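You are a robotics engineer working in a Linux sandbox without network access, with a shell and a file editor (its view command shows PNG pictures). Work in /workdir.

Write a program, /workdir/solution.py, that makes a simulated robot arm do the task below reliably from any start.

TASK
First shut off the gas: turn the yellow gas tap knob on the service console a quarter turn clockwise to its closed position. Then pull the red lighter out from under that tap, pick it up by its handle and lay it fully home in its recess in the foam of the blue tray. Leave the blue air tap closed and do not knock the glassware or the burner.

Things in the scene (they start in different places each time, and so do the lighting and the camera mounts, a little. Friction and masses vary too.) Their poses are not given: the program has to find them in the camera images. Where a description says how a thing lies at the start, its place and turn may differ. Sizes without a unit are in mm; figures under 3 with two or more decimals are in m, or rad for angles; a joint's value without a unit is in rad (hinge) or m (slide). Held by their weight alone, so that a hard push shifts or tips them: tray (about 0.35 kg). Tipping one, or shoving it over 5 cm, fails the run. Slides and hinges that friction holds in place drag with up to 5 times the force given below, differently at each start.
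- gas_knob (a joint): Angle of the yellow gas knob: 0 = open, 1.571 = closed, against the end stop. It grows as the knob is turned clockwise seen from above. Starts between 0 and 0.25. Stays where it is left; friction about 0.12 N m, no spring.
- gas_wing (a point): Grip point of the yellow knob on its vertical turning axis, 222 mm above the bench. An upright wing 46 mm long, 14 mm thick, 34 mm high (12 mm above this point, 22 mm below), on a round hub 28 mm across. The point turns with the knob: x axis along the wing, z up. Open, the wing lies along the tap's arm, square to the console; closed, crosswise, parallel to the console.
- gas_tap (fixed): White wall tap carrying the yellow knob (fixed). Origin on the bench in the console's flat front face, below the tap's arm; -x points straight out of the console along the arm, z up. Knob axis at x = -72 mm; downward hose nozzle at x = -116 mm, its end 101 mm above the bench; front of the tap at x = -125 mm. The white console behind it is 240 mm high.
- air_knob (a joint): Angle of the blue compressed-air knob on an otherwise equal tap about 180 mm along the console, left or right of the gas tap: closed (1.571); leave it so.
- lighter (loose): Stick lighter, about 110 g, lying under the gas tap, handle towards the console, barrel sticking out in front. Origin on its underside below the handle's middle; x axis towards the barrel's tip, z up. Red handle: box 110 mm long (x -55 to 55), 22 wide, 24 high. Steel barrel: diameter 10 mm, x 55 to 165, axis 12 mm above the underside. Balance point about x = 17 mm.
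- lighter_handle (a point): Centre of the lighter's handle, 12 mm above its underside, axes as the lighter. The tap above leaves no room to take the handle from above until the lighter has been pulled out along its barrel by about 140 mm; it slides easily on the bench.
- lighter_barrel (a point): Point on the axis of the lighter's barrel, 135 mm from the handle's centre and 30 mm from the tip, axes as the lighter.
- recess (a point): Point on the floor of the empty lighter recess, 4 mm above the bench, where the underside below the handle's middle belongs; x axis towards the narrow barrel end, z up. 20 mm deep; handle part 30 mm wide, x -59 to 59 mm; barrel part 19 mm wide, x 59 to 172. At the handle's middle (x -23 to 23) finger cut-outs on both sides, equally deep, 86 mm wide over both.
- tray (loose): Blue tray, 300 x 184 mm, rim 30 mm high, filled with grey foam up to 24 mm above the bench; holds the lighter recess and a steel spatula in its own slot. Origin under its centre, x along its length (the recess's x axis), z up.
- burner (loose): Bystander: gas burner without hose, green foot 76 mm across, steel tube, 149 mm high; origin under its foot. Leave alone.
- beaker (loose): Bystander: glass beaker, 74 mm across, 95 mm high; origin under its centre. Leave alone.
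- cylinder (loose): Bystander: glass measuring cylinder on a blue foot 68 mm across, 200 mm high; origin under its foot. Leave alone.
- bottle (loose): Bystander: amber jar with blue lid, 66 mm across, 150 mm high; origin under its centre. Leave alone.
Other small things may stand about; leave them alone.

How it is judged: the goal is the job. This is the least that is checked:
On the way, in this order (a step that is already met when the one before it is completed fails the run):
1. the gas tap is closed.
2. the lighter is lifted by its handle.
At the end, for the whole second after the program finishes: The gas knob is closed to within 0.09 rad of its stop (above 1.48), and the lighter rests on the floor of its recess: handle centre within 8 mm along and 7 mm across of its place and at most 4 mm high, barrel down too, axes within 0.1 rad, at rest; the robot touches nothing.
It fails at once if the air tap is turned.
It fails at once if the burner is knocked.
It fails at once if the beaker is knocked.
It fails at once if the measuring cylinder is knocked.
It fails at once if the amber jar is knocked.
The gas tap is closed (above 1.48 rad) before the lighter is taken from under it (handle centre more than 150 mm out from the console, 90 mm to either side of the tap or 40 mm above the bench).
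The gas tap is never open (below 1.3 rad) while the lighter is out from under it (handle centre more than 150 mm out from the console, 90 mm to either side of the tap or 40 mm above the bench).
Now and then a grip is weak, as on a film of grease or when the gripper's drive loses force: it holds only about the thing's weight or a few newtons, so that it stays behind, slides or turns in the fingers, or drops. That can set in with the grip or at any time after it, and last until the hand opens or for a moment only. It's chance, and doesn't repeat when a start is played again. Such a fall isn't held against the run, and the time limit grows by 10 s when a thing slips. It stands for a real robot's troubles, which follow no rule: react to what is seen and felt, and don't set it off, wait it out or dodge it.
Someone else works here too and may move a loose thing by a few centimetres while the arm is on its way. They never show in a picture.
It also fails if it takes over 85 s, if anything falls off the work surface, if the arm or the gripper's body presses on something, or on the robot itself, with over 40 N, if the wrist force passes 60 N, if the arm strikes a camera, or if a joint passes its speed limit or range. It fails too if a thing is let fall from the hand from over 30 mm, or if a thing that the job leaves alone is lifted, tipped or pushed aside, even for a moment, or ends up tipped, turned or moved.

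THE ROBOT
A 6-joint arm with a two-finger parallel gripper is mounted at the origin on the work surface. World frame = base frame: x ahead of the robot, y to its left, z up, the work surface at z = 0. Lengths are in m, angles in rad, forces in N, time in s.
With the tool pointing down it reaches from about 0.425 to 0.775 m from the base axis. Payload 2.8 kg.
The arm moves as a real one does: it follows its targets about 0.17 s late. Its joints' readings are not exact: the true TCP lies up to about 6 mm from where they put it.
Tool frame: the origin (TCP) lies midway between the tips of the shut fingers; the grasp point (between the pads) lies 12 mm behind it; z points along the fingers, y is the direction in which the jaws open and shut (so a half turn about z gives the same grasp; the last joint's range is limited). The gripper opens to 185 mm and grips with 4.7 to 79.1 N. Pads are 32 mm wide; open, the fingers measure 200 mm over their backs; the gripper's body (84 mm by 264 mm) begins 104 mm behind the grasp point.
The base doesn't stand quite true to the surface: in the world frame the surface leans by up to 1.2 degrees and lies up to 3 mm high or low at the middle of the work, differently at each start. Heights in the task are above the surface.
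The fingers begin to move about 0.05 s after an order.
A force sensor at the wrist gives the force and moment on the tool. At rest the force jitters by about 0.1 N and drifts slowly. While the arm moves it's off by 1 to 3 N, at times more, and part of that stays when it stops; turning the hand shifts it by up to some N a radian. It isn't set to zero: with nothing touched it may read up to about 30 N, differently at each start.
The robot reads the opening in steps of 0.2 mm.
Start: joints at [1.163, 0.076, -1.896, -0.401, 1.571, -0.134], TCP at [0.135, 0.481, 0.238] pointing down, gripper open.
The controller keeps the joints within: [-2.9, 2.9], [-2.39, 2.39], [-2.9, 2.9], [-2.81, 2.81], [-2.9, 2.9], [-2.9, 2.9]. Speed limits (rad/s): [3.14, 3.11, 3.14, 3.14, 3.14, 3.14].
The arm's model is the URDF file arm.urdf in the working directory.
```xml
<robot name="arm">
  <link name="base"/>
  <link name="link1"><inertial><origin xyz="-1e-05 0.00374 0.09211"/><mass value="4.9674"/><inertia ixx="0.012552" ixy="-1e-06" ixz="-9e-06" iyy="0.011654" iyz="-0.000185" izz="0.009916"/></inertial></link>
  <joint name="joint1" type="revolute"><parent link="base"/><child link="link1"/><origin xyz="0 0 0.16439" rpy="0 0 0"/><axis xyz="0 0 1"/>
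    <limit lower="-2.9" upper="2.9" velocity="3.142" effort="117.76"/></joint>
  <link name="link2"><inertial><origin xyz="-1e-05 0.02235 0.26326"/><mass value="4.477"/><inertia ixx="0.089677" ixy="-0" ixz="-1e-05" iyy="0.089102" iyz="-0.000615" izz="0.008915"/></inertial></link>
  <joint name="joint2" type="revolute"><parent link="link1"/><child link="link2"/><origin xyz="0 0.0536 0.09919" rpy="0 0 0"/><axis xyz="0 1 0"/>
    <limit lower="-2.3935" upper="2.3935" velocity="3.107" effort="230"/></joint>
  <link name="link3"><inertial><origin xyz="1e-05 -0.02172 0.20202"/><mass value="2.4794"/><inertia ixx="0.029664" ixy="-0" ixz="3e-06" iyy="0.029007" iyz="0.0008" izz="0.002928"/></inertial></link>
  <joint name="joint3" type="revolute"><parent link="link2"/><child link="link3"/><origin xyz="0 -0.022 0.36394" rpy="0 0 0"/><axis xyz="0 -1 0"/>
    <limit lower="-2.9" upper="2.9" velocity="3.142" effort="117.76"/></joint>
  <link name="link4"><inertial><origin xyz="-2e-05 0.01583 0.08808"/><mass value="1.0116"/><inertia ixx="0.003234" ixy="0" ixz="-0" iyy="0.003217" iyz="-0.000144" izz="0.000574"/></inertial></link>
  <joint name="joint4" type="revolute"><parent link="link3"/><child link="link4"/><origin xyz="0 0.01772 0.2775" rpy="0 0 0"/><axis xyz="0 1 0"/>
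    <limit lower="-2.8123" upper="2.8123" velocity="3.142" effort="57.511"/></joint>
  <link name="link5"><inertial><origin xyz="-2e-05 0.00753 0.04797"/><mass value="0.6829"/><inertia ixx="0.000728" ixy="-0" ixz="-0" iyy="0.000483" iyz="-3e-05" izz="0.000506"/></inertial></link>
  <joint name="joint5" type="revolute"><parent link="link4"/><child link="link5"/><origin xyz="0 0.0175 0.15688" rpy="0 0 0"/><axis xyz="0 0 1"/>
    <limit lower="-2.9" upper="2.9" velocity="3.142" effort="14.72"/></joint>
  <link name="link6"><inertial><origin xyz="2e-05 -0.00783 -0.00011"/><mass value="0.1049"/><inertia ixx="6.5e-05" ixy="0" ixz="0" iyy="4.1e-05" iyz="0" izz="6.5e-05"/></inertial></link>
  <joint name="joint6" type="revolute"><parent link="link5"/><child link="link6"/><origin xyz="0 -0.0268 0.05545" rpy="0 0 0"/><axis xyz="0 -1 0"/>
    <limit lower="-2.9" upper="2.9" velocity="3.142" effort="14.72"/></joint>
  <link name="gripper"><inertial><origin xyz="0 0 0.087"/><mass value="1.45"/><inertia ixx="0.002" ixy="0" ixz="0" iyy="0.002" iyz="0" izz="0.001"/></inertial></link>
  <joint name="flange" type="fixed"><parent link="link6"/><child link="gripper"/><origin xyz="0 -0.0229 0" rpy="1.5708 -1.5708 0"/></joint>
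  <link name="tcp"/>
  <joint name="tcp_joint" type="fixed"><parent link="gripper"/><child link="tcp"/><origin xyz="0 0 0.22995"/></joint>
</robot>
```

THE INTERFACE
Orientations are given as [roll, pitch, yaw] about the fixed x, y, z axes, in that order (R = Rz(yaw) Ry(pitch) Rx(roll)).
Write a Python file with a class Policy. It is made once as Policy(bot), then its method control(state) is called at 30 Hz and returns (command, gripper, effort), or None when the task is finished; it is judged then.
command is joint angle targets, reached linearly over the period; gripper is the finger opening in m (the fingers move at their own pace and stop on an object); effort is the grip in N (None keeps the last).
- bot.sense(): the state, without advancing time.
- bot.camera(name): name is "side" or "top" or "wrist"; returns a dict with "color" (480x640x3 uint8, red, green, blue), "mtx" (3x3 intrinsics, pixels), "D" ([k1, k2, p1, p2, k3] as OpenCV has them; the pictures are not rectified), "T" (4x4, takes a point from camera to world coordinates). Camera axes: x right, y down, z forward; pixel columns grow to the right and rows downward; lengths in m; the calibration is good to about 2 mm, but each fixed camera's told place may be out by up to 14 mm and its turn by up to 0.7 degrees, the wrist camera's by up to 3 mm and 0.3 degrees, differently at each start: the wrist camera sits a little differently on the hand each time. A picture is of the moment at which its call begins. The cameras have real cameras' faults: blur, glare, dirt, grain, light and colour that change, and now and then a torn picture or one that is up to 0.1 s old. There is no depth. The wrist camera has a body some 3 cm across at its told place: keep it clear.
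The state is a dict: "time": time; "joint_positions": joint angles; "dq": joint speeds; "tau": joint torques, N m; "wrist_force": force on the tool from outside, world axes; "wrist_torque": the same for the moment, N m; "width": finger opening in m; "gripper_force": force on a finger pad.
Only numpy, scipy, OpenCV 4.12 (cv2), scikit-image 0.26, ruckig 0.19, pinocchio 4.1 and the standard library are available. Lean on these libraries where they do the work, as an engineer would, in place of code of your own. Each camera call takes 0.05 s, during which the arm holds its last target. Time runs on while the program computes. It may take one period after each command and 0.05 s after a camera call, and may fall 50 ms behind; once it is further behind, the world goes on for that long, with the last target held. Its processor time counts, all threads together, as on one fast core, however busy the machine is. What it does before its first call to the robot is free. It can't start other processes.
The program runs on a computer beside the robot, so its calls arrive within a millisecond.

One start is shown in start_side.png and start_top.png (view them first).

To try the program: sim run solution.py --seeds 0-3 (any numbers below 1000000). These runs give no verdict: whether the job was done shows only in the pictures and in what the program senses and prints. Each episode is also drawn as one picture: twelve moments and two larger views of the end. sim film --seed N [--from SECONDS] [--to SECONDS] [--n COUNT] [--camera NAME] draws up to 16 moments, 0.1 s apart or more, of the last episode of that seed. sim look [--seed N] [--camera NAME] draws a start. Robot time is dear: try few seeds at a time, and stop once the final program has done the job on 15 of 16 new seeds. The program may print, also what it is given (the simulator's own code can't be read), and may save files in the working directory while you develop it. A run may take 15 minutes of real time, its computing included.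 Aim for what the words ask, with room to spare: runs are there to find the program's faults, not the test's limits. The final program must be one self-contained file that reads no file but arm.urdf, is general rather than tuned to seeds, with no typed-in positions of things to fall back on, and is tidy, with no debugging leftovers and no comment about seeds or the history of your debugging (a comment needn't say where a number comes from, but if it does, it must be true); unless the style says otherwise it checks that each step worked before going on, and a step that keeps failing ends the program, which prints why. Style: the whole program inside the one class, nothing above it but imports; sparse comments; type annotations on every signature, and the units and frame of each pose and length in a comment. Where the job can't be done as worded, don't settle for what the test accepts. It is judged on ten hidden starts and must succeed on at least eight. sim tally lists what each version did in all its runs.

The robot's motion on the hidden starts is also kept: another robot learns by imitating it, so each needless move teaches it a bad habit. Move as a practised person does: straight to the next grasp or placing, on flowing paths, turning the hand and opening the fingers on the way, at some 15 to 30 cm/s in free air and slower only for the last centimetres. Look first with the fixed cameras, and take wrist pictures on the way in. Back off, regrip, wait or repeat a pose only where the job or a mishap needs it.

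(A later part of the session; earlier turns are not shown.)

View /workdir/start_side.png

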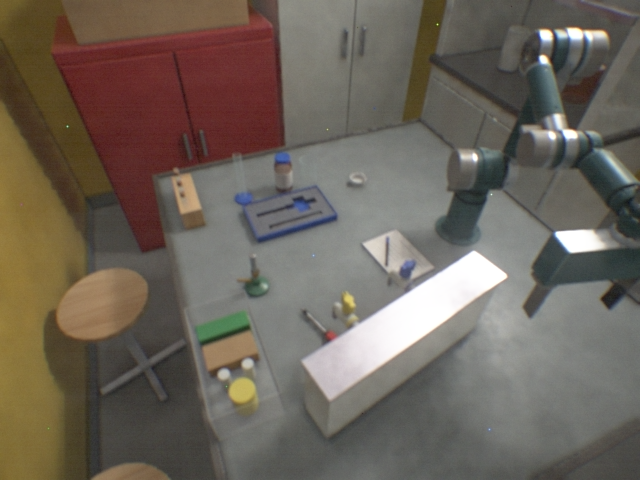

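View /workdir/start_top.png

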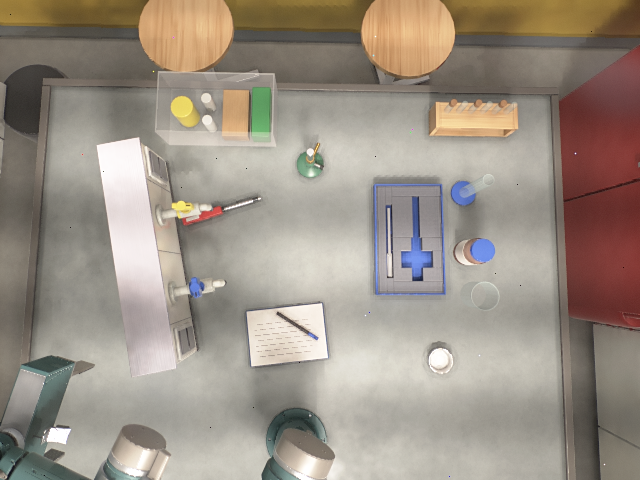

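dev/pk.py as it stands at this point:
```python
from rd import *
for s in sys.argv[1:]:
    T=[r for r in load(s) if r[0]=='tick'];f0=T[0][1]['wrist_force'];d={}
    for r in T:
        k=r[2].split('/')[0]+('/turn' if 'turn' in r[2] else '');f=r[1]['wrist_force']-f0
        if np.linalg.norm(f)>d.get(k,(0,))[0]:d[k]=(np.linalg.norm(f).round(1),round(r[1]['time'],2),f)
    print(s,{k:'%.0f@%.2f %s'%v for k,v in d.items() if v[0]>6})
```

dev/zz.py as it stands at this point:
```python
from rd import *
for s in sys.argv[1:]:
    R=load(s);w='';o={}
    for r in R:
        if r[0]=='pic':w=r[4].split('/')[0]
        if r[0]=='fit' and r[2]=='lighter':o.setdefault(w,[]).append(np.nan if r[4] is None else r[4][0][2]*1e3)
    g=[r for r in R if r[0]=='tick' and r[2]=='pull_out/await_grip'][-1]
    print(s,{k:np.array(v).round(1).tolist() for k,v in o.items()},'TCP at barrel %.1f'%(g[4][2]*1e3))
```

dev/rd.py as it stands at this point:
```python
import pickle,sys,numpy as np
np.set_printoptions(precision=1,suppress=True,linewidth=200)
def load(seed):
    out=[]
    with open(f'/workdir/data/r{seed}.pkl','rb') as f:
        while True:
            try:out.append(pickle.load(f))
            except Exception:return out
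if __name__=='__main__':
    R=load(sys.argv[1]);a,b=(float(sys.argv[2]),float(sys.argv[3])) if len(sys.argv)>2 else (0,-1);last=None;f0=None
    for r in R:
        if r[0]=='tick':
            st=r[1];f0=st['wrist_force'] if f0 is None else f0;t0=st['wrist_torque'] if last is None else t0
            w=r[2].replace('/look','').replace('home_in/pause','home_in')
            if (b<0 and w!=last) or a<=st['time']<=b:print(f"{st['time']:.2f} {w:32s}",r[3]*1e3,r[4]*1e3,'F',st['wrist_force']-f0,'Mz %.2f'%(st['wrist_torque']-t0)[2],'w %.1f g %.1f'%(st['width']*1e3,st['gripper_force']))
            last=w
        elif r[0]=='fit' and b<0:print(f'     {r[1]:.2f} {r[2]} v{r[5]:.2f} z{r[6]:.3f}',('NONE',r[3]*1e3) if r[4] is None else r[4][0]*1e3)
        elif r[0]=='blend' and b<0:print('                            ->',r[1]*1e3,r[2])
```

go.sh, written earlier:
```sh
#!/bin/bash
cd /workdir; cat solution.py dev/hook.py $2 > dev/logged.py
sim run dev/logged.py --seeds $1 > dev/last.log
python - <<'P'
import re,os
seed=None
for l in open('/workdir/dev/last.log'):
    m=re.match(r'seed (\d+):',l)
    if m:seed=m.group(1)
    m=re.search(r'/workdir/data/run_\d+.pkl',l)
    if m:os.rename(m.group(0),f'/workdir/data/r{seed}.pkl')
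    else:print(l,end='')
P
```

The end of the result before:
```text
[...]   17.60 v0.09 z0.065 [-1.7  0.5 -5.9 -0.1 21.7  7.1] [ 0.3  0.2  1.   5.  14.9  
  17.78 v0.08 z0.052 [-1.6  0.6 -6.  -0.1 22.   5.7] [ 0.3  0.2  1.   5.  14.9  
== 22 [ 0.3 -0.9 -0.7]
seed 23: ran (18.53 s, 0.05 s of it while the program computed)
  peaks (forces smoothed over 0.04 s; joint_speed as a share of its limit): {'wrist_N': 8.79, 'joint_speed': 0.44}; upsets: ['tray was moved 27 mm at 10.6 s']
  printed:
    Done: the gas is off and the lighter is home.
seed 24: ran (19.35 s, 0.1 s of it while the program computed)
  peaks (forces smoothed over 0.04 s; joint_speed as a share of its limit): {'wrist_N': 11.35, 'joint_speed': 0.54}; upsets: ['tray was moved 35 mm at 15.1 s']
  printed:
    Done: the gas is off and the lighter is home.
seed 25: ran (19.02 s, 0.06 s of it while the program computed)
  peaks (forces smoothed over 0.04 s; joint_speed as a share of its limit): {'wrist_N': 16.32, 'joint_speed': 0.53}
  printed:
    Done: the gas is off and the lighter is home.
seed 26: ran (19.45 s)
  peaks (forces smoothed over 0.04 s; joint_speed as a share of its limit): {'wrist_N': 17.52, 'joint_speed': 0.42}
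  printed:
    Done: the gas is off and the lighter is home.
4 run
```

```bash
cd /workdir && python dev/pk.py 23 24 25 26; python dev/zz.py 23 24 25 26; ls pics | grep _24
```

```bash
cd /workdir && cat > dev/fault.py <<'E'

def _meddle(s,r):
    q,o,e=r;t=s.state['time'];w=s.stack();F=s.__dict__.setdefault('F',{})
    kind=int(abs(s.to_air[0])*1e6)%3 if 'kind' not in F else F['kind']
    if 'kind' not in F:F['kind']=kind=KIND if KIND is not None else kind;print('fault kind',kind)
    if 'turn_knob' in w and 'await' not in w and 'k' not in F and kind==0:F['k']=t
    if 'k' in F and 'kd' not in F:
        if 'turn_knob' in w:e=4.7
        else:F['kd']=1
    if w=='pull_out' and s.state['width']<.012 and s.time_left()<.6 and s.time_left()>0 and 'p' not in F and kind==1:F['p']=t;print('barrel let go',t)
    if 'p' in F and t<F['p']+.25:o=.016
    if w.startswith('stow') and 'd' not in F and s.state['width']<.025 and s.strokes:
        d=np.linalg.norm(s.hand_now()[:2]-s.recess_hand()[:2])
        if d<(.06,.2,.13)[kind]:F['d']=t;print('handle let go',t)
    if 'd' in F and t<F['d']+(.3,.05,.05)[kind]:o=(.028,.0228,.0228)[kind]
    return q,o,e
Policy.meddle=_meddle
KIND=None
E
dev/go.sh 27-30 dev/fault.py
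```

```text
23 {'shut_gas': '7@5.53 [ 5.8 -4.4  1.4]', 'shut_gas/turn': '10@5.00 [ 9.3 -2.5  0.3]', 'pull_out': '7@7.88 [-5.2 -3.6 -2.9]'}
24 {'shut_gas': '8@6.03 [ 3.3 -1.7  6.8]', 'shut_gas/turn': '14@3.93 [10.4  5.4 -6.8]'}
25 {'shut_gas': '11@5.38 [ 5.  -6.7  7.7]', 'shut_gas/turn': '17@5.04 [ -2.1 -11.4  12.1]'}
26 {'shut_gas': '10@5.98 [ 5.7 -5.   7.1]', 'shut_gas/turn': '18@5.22 [17.7  1.9 -4.8]'}
23 {'shut_gas': [-2.6], 'pull_out': [-2.9, -3.4, -16.1, -4.9, -4.5], 'take_handle': [-0.6, -2.9, -4.1, -3.7, -3.6], 'stow': [6.2]} TCP at barrel 7.0
24 {'shut_gas': [1.2], 'pull_out': [5.9, 6.1, -2.6, 4.4, 6.2], 'take_handle': [nan, 2.3, 1.1, -1.5, -1.5, -1.4], 'stow': [-2.2]} TCP at barrel 11.2
25 {'shut_gas': [-5.1], 'pull_out': [-1.7, -5.2, -5.0, -5.5, -4.8], 'take_handle': [-2.3, -3.9, -2.5, -3.2, -2.2], 'stow': [4.8]} TCP at barrel 5.4
26 {'shut_gas': [-8.4], 'pull_out': [-3.6, -3.2, -10.7, -3.9, -4.3], 'take_handle': [-5.0, -5.6, -6.7, -6.2, -8.3], 'stow': [3.3]} TCP at barrel 4.5
film_38_24.png
```

```text
seed 27: ran (22.56 s, 0.06 s of it while the program computed)
  peaks (forces smoothed over 0.04 s; joint_speed as a share of its limit): {'wrist_N': 36.05, 'joint_speed': 0.52}; upsets: ['tray was moved 32 mm at 14.8 s']
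  printed:
    fault kind 2
    handle let go 15.325
    The lighter fell; looking for it again.
    Done: the gas is off and the lighter is home.
seed 28: ran (22.42 s, 0.05 s of it while the program computed)
  peaks (forces smoothed over 0.04 s; joint_speed as a share of its limit): {'wrist_N': 39.23, 'joint_speed': 0.48}
  printed:
    fault kind 2
    handle let go 14.6333
    The lighter fell; looking for it again.
    Done: the gas is off and the lighter is home.
seed 29: ran (27.87 s, 0.26 s of it while the program computed)
  peaks (forces smoothed over 0.04 s; joint_speed as a share of its limit): {'wrist_N': 18.75, 'joint_speed': 0.54}
  printed:
    fault kind 0
    The gas knob did not follow the fingers; gripping it again.
    handle let go 20.7
    The lighter fell; looking for it again.
    Done: the gas is off and the lighter is home.
seed 30: ran (13.77 s, 0.14 s of it while the program computed)
  peaks (forces smoothed over 0.04 s; joint_speed as a share of its limit): {'wrist_N': 22.54, 'joint_speed': 0.38}
  printed:
    fault kind 1
    barrel let go 10.7833
    The barrel is not in the fingers; looking for it again.
    Gave up: there is no room for the gripper at the lighter's handle or barrel.
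4 run
```

```bash
cd /workdir && python dev/pk.py 27 28 29 30; python dev/rd.py 30 | cut -c1-170 | tail -32; ls pics | grep "_30\|_27"
```

```bash
cd /workdir && for s in 27 28; do python dev/rd.py $s | grep -v "^          " | cut -c1-170 | awk '$1>14.4' | head -70; echo; done
```

```text
27 {'shut_gas/turn': '16@3.48 [15.6 -2.9 -4.1]', 'take_handle': '42@17.86 [-8.4  7.7 40.4]'}
28 {'shut_gas': '24@0.43 [  8.9   8.1 -21. ]', 'shut_gas/turn': '47@3.35 [ 32.1  15.8 -30.5]', 'pull_out': '24@5.77 [  8.5   7.9 -20.7]', 'take_handle': '24@16.50 [ 11.    9.3 -19.4]', 'stow': '25@14.22 [ 10.2   9.1 -20.4]'}
29 {'shut_gas': '17@4.68 [12.2  6.9 -9.5]', 'shut_gas/turn': '22@3.82 [-18.6  -1.   10.6]', 'stow': '7@19.90 [ 1.6 -5.7 -3.1]'}
30 {'shut_gas': '15@6.10 [  9.  -10.6   5. ]', 'shut_gas/turn': '24@5.50 [23.2 -2.1 -4.4]'}
3.83 shut_gas/turn_knob/await_grip    [ 533.2  288.3  213.6 1790.9] [ 533.3  288.4  214.2 1791.9] F [-0.1 -0.2  0.1] Mz 0.06 w 40.2 g 0.0
4.10 shut_gas/turn_knob               [ 533.2  288.3  213.6 1790.7] [ 533.1  288.5  213.9 1791.6] F [-13.8  -5.5  12. ] Mz 0.33 w 15.0 g 10.0
6.10 shut_gas                         [535.4 287.8 213.8 256.3] [536.1 286.7 214.  263.4] F [  9.  -10.6   5. ] Mz 0.18 w 14.8 g 23.0
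     6.13 lighter v0.00 z0.214 [  534.    279.8    -7.1     0.7     2.4 -1261.3]
                            -> [  534.3   279.9    -5.4     0.2     2.  -1261.6] 1
6.13 shut_gas/until                   [535.4 287.8 213.8 256.3] [536.2 286.7 214.  262.1] F [  8.7 -10.3   5. ] Mz 0.18 w 14.8 g 23.1
6.55 pull_out/travel                  [535.4 287.8 251.1 256.1] [533.6 287.9 220.3 257.8] F [ 0.8  0.6 -0.9] Mz -0.37 w 49.9 g 0.0
7.42 pull_out/travel/until            [ 558.   210.2  260.6 -671.3] [ 551.9  234.4  261.  -402.5] F [ 1.1 -1.   0.5] Mz -0.60 w 49.9 g 0.0
7.75 pull_out/home_in                 [  569.4   170.9   212.3 -1141.6] [ 563.9  196.9  255.5 -852.2] F [-0.5  0.1 -0.2] Mz -0.71 w 49.9 g 0.0
     7.78 lighter v0.15 z0.253 [  538.6   282.4   -10.6    -0.1     2.4 -1259. ]
                            -> [  535.9   280.8    -4.2    -1.1     3.4 -1254.5] 2
     7.97 lighter v0.26 z0.218 [  538.7   283.1    -9.8    -0.3     4.  -1257.5]
                            -> [  536.9   281.2    -3.8    -0.9     4.  -1252.1] 3
     8.15 lighter v0.26 z0.170 [  538.6   284.2   -14.4    -0.4     4.2 -1252.6]
                            -> [  537.6   281.1    -4.3    -0.7     4.2 -1251.3] 4
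     8.33 lighter v0.27 z0.119 [  538.6   283.2    -9.9    -0.9     4.2 -1236.1]
                            -> [  538.2   281.1    -4.6    -0.6     4.1 -1245.3] 5
     8.52 lighter v0.19 z0.072 [  538.6   285.8   -20.4     0.6     4.4 -1266.3]
                            -> [  538.6   281.3    -4.9    -0.5     4.2 -1250.5] 6
8.67 pull_out/until                   [  578.1   162.6    27.1 -1248.2] [  578.7   164.3    49.  -1248.7] F [ 1.6  0.6 -0.6] Mz -0.74 w 49.9 g 0.0
8.87 pull_out/land                    [  578.    162.6    11.4 -1250.5] [  580.    164.3    29.8 -1248.6] F [ 0.4 -1.  -0.4] Mz -0.77 w 36.5 g 0.0
10.00 pull_out                         [  578.    162.6     1.6 -1250.5] [  578.    162.6     1.7 -1250.6] F [ 0.5 -0.3  0.1] Mz -0.75 w 35.0 g 0.0
     10.03 tray v0.00 z0.002 [ 595.8 -219.1    4.    -0.     0.1 -236.4]
10.03 pull_out/await_grip              [  578.    162.6     1.6 -1250.5] [  578.    162.6     1.7 -1250.6] F [ 0.5 -0.5  0. ] Mz -0.76 w 35.0 g 0.0
10.28 pull_out                         [  578.    162.6     1.6 -1250.5] [  578.    162.6     1.7 -1250.3] F [ 0.6 -0.5  0.2] Mz -0.73 w 9.6 g 15.0
10.92 pull_out/search_lighter/pause    [  606.2    76.4     2.3 -1250.5] [  593.5   112.8     1.4 -1250.8] F [ 1.1 -0.7 -1.2] Mz -0.73 w 14.4 g 0.0
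11.12 pull_out/search_lighter/until    [  611.9    58.9     2.4 -1250.5] [  605.4    76.2     1.6 -1252.8] F [-0.1 -1.3 -0.2] Mz -0.73 w 16.7 g 0.0
12.08 pull_out/search_lighter          [  611.9    58.9   120.  -1250.5] [  612.3    59.6   117.3 -1249.6] F [0.9 0.  1.1] Mz -0.75 w 55.0 g 0.0
     12.12 lighter v0.01 z0.118 ('NONE', array([  399.8,   189.7,     3.1,     0. ,     0. , -1998.5]))
     12.26 lighter v0.00 z0.118 ('NONE', array([ 270. ,  206.9,    3.1,    0. ,    0. , -951.3]))
     12.34 lighter v0.01 z0.118 ('NONE', array([  436.8,   165.2,     3.1,     0. ,     0. , -2297.7]))
     12.43 lighter v0.01 z0.119 [  569.5   198.6     3.3    -5.6    -7.8 -4353.7]
film_42_27.png
film_42_30.png
```

```text
14.47 stow                             [ 444.9  131.5   63.  -929.6] [  420.8   190.1    60.9 -1121.2] F [-2.4  2.  -0.9] Mz -0.07 w 21.9 g 24.9
     14.51 load v0.27 z0.061 [-1.1  0.6 -6.9  0.1 27.3  3.2]
14.51 stow/pause                       [ 450.7  116.8   63.  -877.6] [  424.1   181.8    60.9 -1091.5] F [-2.4  0.3 -1.3] Mz -0.05 w 21.9 g 24.9
14.69 stow                             [ 466.3   77.    63.  -736.6] [ 440.9  135.8   60.9 -929.3] F [-1.4  0.2  0.8] Mz -0.06 w 21.9 g 24.9
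     14.72 load v0.27 z0.061 [-1.1  0.6 -7.   0.1 27.   4. ]
14.72 stow/pause                       [ 472.1   62.4   63.  -684.7] [ 444.1  127.5   61.3 -899.4] F [-1.  -0.1  1. ] Mz -0.06 w 21.9 g 24.9
14.91 stow                             [ 487.7   22.6   63.  -543.7] [ 463.    81.9   62.6 -736.5] F [-3.2  1.6 -1.5] Mz -0.05 w 21.9 g 24.9
     14.94 load v0.27 z0.063 [-1.   0.5 -7.   0.1 30.   6.8]
14.94 stow/pause                       [ 493.5    7.9   63.  -491.7] [ 466.3   73.7   62.5 -706.6] F [-2.1 -0.9 -1.2] Mz -0.08 w 21.9 g 24.9
15.12 stow                             [ 509.1  -31.9   63.  -350.7] [ 484.6   28.    62.4 -543.7] F [-2.  -0.  -1.1] Mz -0.06 w 21.9 g 24.9
     15.16 load v0.27 z0.062 [-1.   0.3 -7.2  0.1 29.4  9. ]
15.16 stow/home_in                     [ 514.9  -46.5   63.  -298.8] [ 487.9   19.7   62.4 -513.7] F [-3.7 -1.1 -0.6] Mz -0.08 w 21.9 g 24.9
     15.24 load v0.27 z0.062 [-1.   0.1 -7.2  0.2 29.5 10.1]
     15.24 tray v0.27 z0.062 [ 533.6 -136.1    5.6   14.1   -0.    93. ]
     15.43 load v0.27 z0.062 [-2.  -0.6 -7.3  0.5 94.7 18.5]
     15.43 tray v0.27 z0.062 [ 534.2 -136.5    5.7    0.4   -7.7   94.1]
15.57 stow/recover_load/search_lighter/pause [ 535.8 -122.8   62.6   17.4] [ 526.9  -80.9   63.  -148.1] F [-0.2 -0.5 -1.1] Mz -0.05 w 5.9 g 0.0
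15.78 stow/recover_load/search_lighter/until [ 537.4 -136.3   61.3   87. ] [ 534.2 -117.3   62.2   13. ] F [-0.5 -1.7  0.5] Mz -0.05 w 22.4 g 0.0
16.54 stow/recover_load/search_lighter [ 537.4 -136.3  120.    87. ] [ 537.4 -134.9  117.    89.6] F [-1.  -0.4  0.2] Mz -0.04 w 55.0 g 0.0
     16.57 lighter v0.01 z0.118 [ 515.1  -54.4   13.3    2.2  -55.3 -147.8]
16.57 take_handle/home_in              [ 537.3 -136.1  119.8   86.4] [ 537.2 -135.   117.6   89.3] F [-0.9 -0.3  0.3] Mz -0.05 w 55.0 g 0.0
     16.66 lighter v0.01 z0.118 [ 515.1  -54.4   13.4    3.4  -56.9 -149.8]
     16.84 lighter v0.03 z0.119 [ 515.2  -54.4   13.2    4.   -58.  -148.5]
     17.02 lighter v0.22 z0.106 [ 515.   -54.7   13.2    4.6  -58.5 -146. ]
     17.21 lighter v0.23 z0.076 [ 514.2  -56.1   14.8    4.9  -55.8 -140.8]
     17.39 lighter v0.07 z0.062 [ 513.9  -57.2   15.5    4.8  -54.9 -133.1]
     17.57 lighter v0.09 z0.049 [ 513.7  -57.4   15.9    4.4  -55.3 -133.3]
17.73 take_handle/land                 [ 514.7  -55.9   22.9 -139.7] [ 516.2  -56.9   35.5 -146.4] F [-2.   0.1 -0. ] Mz -0.06 w 55.0 g 0.0
17.79 take_handle/land/pause           [ 515.9  -56.6   33.5 -146.1] [ 515.9  -56.6   30.5 -146.1] F [-14.9   3.7  31.6] Mz 0.28 w 54.3 g 20.2
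17.99 take_handle                      [ 515.9  -56.6   33.5 -146.1] [ 516.7  -55.1   30.6 -144.8] F [ 1.1 -0.2  4.8] Mz -0.10 w 45.2 g 2.7
     18.02 tray v0.02 z0.031 ('NONE', array([ 579.1, -139.5,    5.5,    4.6,   -2.5,  144.2]))
     18.02 tray v0.02 z0.031 [ 531.6 -143.5    5.5    4.6   -2.5  112.4]
18.02 take_handle/await_grip           [ 515.9  -56.6   33.5 -146.1] [ 515.9  -55.1   30.7 -144.8] F [ 0.7 -1.   2.9] Mz -0.10 w 45.1 g 1.4
18.27 stow/until                       [ 515.9  -56.6   33.6 -146.1] [ 514.1  -55.6   31.3 -144.9] F [-1.1 -1.3 -1.2] Mz -0.06 w 21.9 g 25.0
18.57 stow/home_in                     [ 515.9  -56.8   63.9 -145.4] [ 514.5  -55.8   37.1 -145.4] F [ 0.4 -0.8 -3.2] Mz -0.05 w 21.9 g 25.0
     18.61 load v0.09 z0.040 [ -0.4   1.7 -17.8  -0.5 -93.7 -12.2]
     18.61 tray v0.09 z0.040 [ 533.6 -135.9    5.3   -7.3  -13.5   78.7]
     18.79 load v0.12 z0.063 [ -0.4   1.4 -18.   -0.3 -96.3  -3.7]
     18.79 tray v0.12 z0.063 [ 533.4 -135.9    5.4   -8.3  -12.1   78.4]
     18.98 load v0.13 z0.075 [ -0.5   1.5 -18.   -0.4 -97.6  -5.1]
     18.98 tray v0.13 z0.075 [ 533.4 -136.1    5.4   -7.2  -14.8   78.3]
     19.16 load v0.20 z0.079 [  -0.6    1.2  -17.8   -0.3 -100.8   -3.9]
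     19.16 tray v0.20 z0.079 [ 533.6 -136.3    5.8   -2.3  -12.8   76.4]
     19.34 load v0.10 z0.077 [  -0.6    1.2  -17.8   -0.3 -103.1   -6.5]
     19.34 tray v0.10 z0.077 [ 534.1 -136.7    5.5   11.9  -10.4   77.2]
     19.52 load v0.08 z0.065 [  -0.5    1.2  -18.    -0.3 -101.8   -5.4]
     19.52 tray v0.08 z0.065 [ 534.3 -136.8    5.    19.6  -10.9   77.9]
19.68 stow/land                        [ 534.3 -137.6   32.7   77.1] [ 536.4 -137.3   51.    76.5] F [-1.  -0.6 -0.9] Mz -0.06 w 21.9 g 25.0
20.11 stow/pause                       [ 534.4 -137.8   25.9   77.4] [ 534.4 -137.7   26.5   77.3] F [-0.6 -0.4 -1.2] Mz -0.05 w 21.9 g 10.0
20.31 stow/until                       [ 534.4 -137.8   25.9   77.4] [ 534.9 -138.    26.7   77.3] F [-0.6 -0.4 -0. ] Mz -0.04 w 40.7 g 0.0
21.07 stow/is_home                     [ 534.4 -137.8  105.9   77.4] [ 533.1 -137.3   98.    77.3] F [-1.1  0.2  0.6] Mz -0.06 w 45.1 g 0.0
     21.11 lighter v0.05 z0.100 [ 533.6 -140.2    2.3    1.7   -7.9   75.9]
     21.11 tray v0.05 z0.100 [ 534.  -137.7    6.3    2.1  -11.4   81.2]
21.11 stow/until                       [ 534.4 -137.8  105.9   77.4] [ 533.  -137.3   99.9   77.3] F [-0.9 -0.5  0.6] Mz -0.05 w 45.1 g 0.0

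14.43 stow                             [ 485.9   -7.    63.  -580.7] [ 459.6   50.9   62.1 -759.9] F [  7.7   6.2 -19.7] Mz 0.51 w 21.9 g 25.0
     14.47 load v0.27 z0.062 [-1.   0.2 -7.1  0.1 15.4  5.5]
14.47 stow/home_in                     [ 492.1  -21.4   63.  -533.6] [ 463.1   42.8   62.  -732.8] F [  8.8   6.3 -21.1] Mz 0.52 w 21.9 g 25.0
     14.55 load v0.28 z0.062 [-1.   0.2 -7.2  0.1 11.3  6.8]
     14.55 tray v0.28 z0.062 [ 526.8 -114.6    7.3    0.2   14.8 -244.2]
     14.73 load v0.27 z0.062 [-1.8 -0.3 -7.2  0.5 64.7  5.1]
     14.73 tray v0.27 z0.062 [ 528.5 -115.2    7.7  -12.1   -7.8 -246.8]
14.88 stow/recover_load/search_lighter/pause [ 524.6 -105.8   64.8 -275.4] [ 506.2  -59.9   63.7 -406.5] F [  9.2   7.6 -19.8] Mz 0.61 w 5.9 g 0.0
15.08 stow/recover_load/search_lighter/until [ 531.7 -120.    63.4 -230.3] [ 522.7 -101.1   64.1 -284.9] F [  9.9   5.6 -17.1] Mz 0.63 w 22.4 g 0.0
15.85 stow/recover_load/search_lighter [ 531.7 -120.   120.  -230.3] [ 530.1 -117.7  115.2 -229.8] F [  9.1   7.6 -18.1] Mz 0.64 w 55.0 g 0.0
     15.88 lighter v0.01 z0.116 [ 494.8  -26.6   21.2    1.   -27.5 -533.1]
15.88 take_handle/travel               [ 531.6 -119.8  120.  -231. ] [ 529.9 -117.6  115.6 -229.8] F [  9.1   7.4 -18.7] Mz 0.64 w 55.0 g 0.0
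16.02 take_handle/home_in              [ 531.  -118.4  119.8 -235.7] [ 529.3 -117.4  115.8 -229.8] F [  8.9   7.4 -19. ] Mz 0.65 w 55.0 g 0.0
     16.05 lighter v0.00 z0.116 [ 494.7  -26.7   20.8    2.6  -27.4 -521.9]
     16.23 lighter v0.03 z0.116 [ 495.4  -25.5   22.     2.8  -27.1 -575.7]
     16.42 lighter v0.22 z0.106 [ 494.   -26.5   18.7    3.7  -27.  -510.9]
     16.60 lighter v0.24 z0.080 [ 493.4  -26.7   18.     4.1  -22.3 -500.7]
     16.78 lighter v0.08 z0.066 [ 491.9  -27.5   25.2   22.1   27.4 -488. ]
     16.97 lighter v0.08 z0.054 [ 492.1  -27.5   23.1   18.1   21.2 -486.3]
17.12 take_handle/land                 [ 494.2  -26.9   42.1 -503.5] [ 493.8  -27.9   43.8 -509.6] F [  8.4   7.8 -19.2] Mz 0.57 w 55.0 g 0.0
17.92 take_handle                      [ 493.3  -27.7   28.2 -494.8] [ 493.2  -27.8   28.7 -497.8] F [  8.3   6.7 -17.8] Mz 0.58 w 45.1 g 0.4
     17.95 tray v0.00 z0.029 [ 530.1 -112.8    7.4   -3.4    1.6 -233.9]
17.95 take_handle/await_grip           [ 493.3  -27.7   28.2 -494.8] [ 493.3  -27.8   28.6 -497.8] F [  8.1   6.5 -17.7] Mz 0.58 w 45.1 g 0.4
18.17 stow/until                       [ 493.3  -27.7   28.2 -494.8] [ 493.3  -27.8   28.4 -497.8] F [  8.7   7.3 -18.9] Mz 0.56 w 21.9 g 25.0
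18.43 stow/home_in                     [ 493.4  -27.9   52.9 -494.2] [ 492.2  -27.6   29.  -497.8] F [  9.    7.2 -20.8] Mz 0.58 w 21.9 g 25.0
     18.47 load v0.05 z0.030 [-0.9  0.8 -6.9 -0.2 22.4  0.5]
     18.47 tray v0.05 z0.030 [ 527.7 -114.7    7.4   -4.4    0.7 -246.8]
     18.65 load v0.12 z0.047 [-0.9  1.  -6.9 -0.2 21.6 -1.8]
     18.65 tray v0.12 z0.047 [ 528.  -114.7    7.9   -9.1   -3.5 -249.4]
     18.83 load v0.15 z0.061 [-0.9  0.8 -7.  -0.1 21.9  0.8]
     18.83 tray v0.15 z0.061 [ 528.2 -114.9    7.9  -12.6   -6.2 -249.4]
     19.02 load v0.21 z0.066 [-1.1  0.6 -6.9 -0.2 17.8 -2.1]
     19.02 tray v0.21 z0.066 [ 528.9 -115.3    7.9   -7.2  -11.  -251.2]
     19.20 load v0.11 z0.063 [-1.1  0.7 -6.9 -0.1 18.2 -2.8]
     19.20 tray v0.11 z0.063 [ 513.3 -111.4    8.1   -3.    -4.7 -250.6]
     19.20 tray v0.11 z0.063 [ 529.1 -115.5    6.9   12.3  -10.1 -249.8]
     19.38 load v0.07 z0.051 [-1.1  0.3 -7.  -0.1 14.7  3.2]
     19.38 tray v0.07 z0.051 [ 517.1 -112.5    6.5   14.5   -9.7 -249.7]
     19.38 tray v0.07 z0.051 [ 529.1 -115.5    6.6   15.1   -8.9 -250.8]
19.53 stow/land                        [ 529.5 -115.8   23.2 -251. ] [ 528.8 -113.6   39.9 -251.6] F [  8.    7.2 -20.2] Mz 0.64 w 21.9 g 25.0
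19.97 stow/pause                       [ 529.7 -115.9   16.4 -250.8] [ 529.4 -114.    16.8 -250.3] F [  8.8   7.4 -20.3] Mz 0.65 w 21.9 g 10.0
20.17 stow/until                       [ 529.7 -115.9   16.5 -250.8] [ 530.  -114.2   16.8 -250.2] F [  8.6   7.2 -18.6] Mz 0.64 w 40.7 g 0.0
20.93 stow/is_home                     [ 529.7 -115.9   96.4 -250.8] [ 528.5 -113.7   88.2 -250.2] F [  9.3   7.3 -17.5] Mz 0.64 w 45.1 g 0.0
     20.97 lighter v0.05 z0.090 [ 527.4 -114.5    3.8   -5.3   -9.4 -222.9]
     20.97 tray v0.05 z0.090 [ 528.5 -115.3    7.     8.1  -10.1 -249.4]
20.97 stow/until                       [ 529.7 -115.9   96.4 -250.8] [ 528.5 -113.7   90.1 -250.2] F [  8.5   7.6 -17.5] Mz 0.63 w 45.1 g 0.0
```

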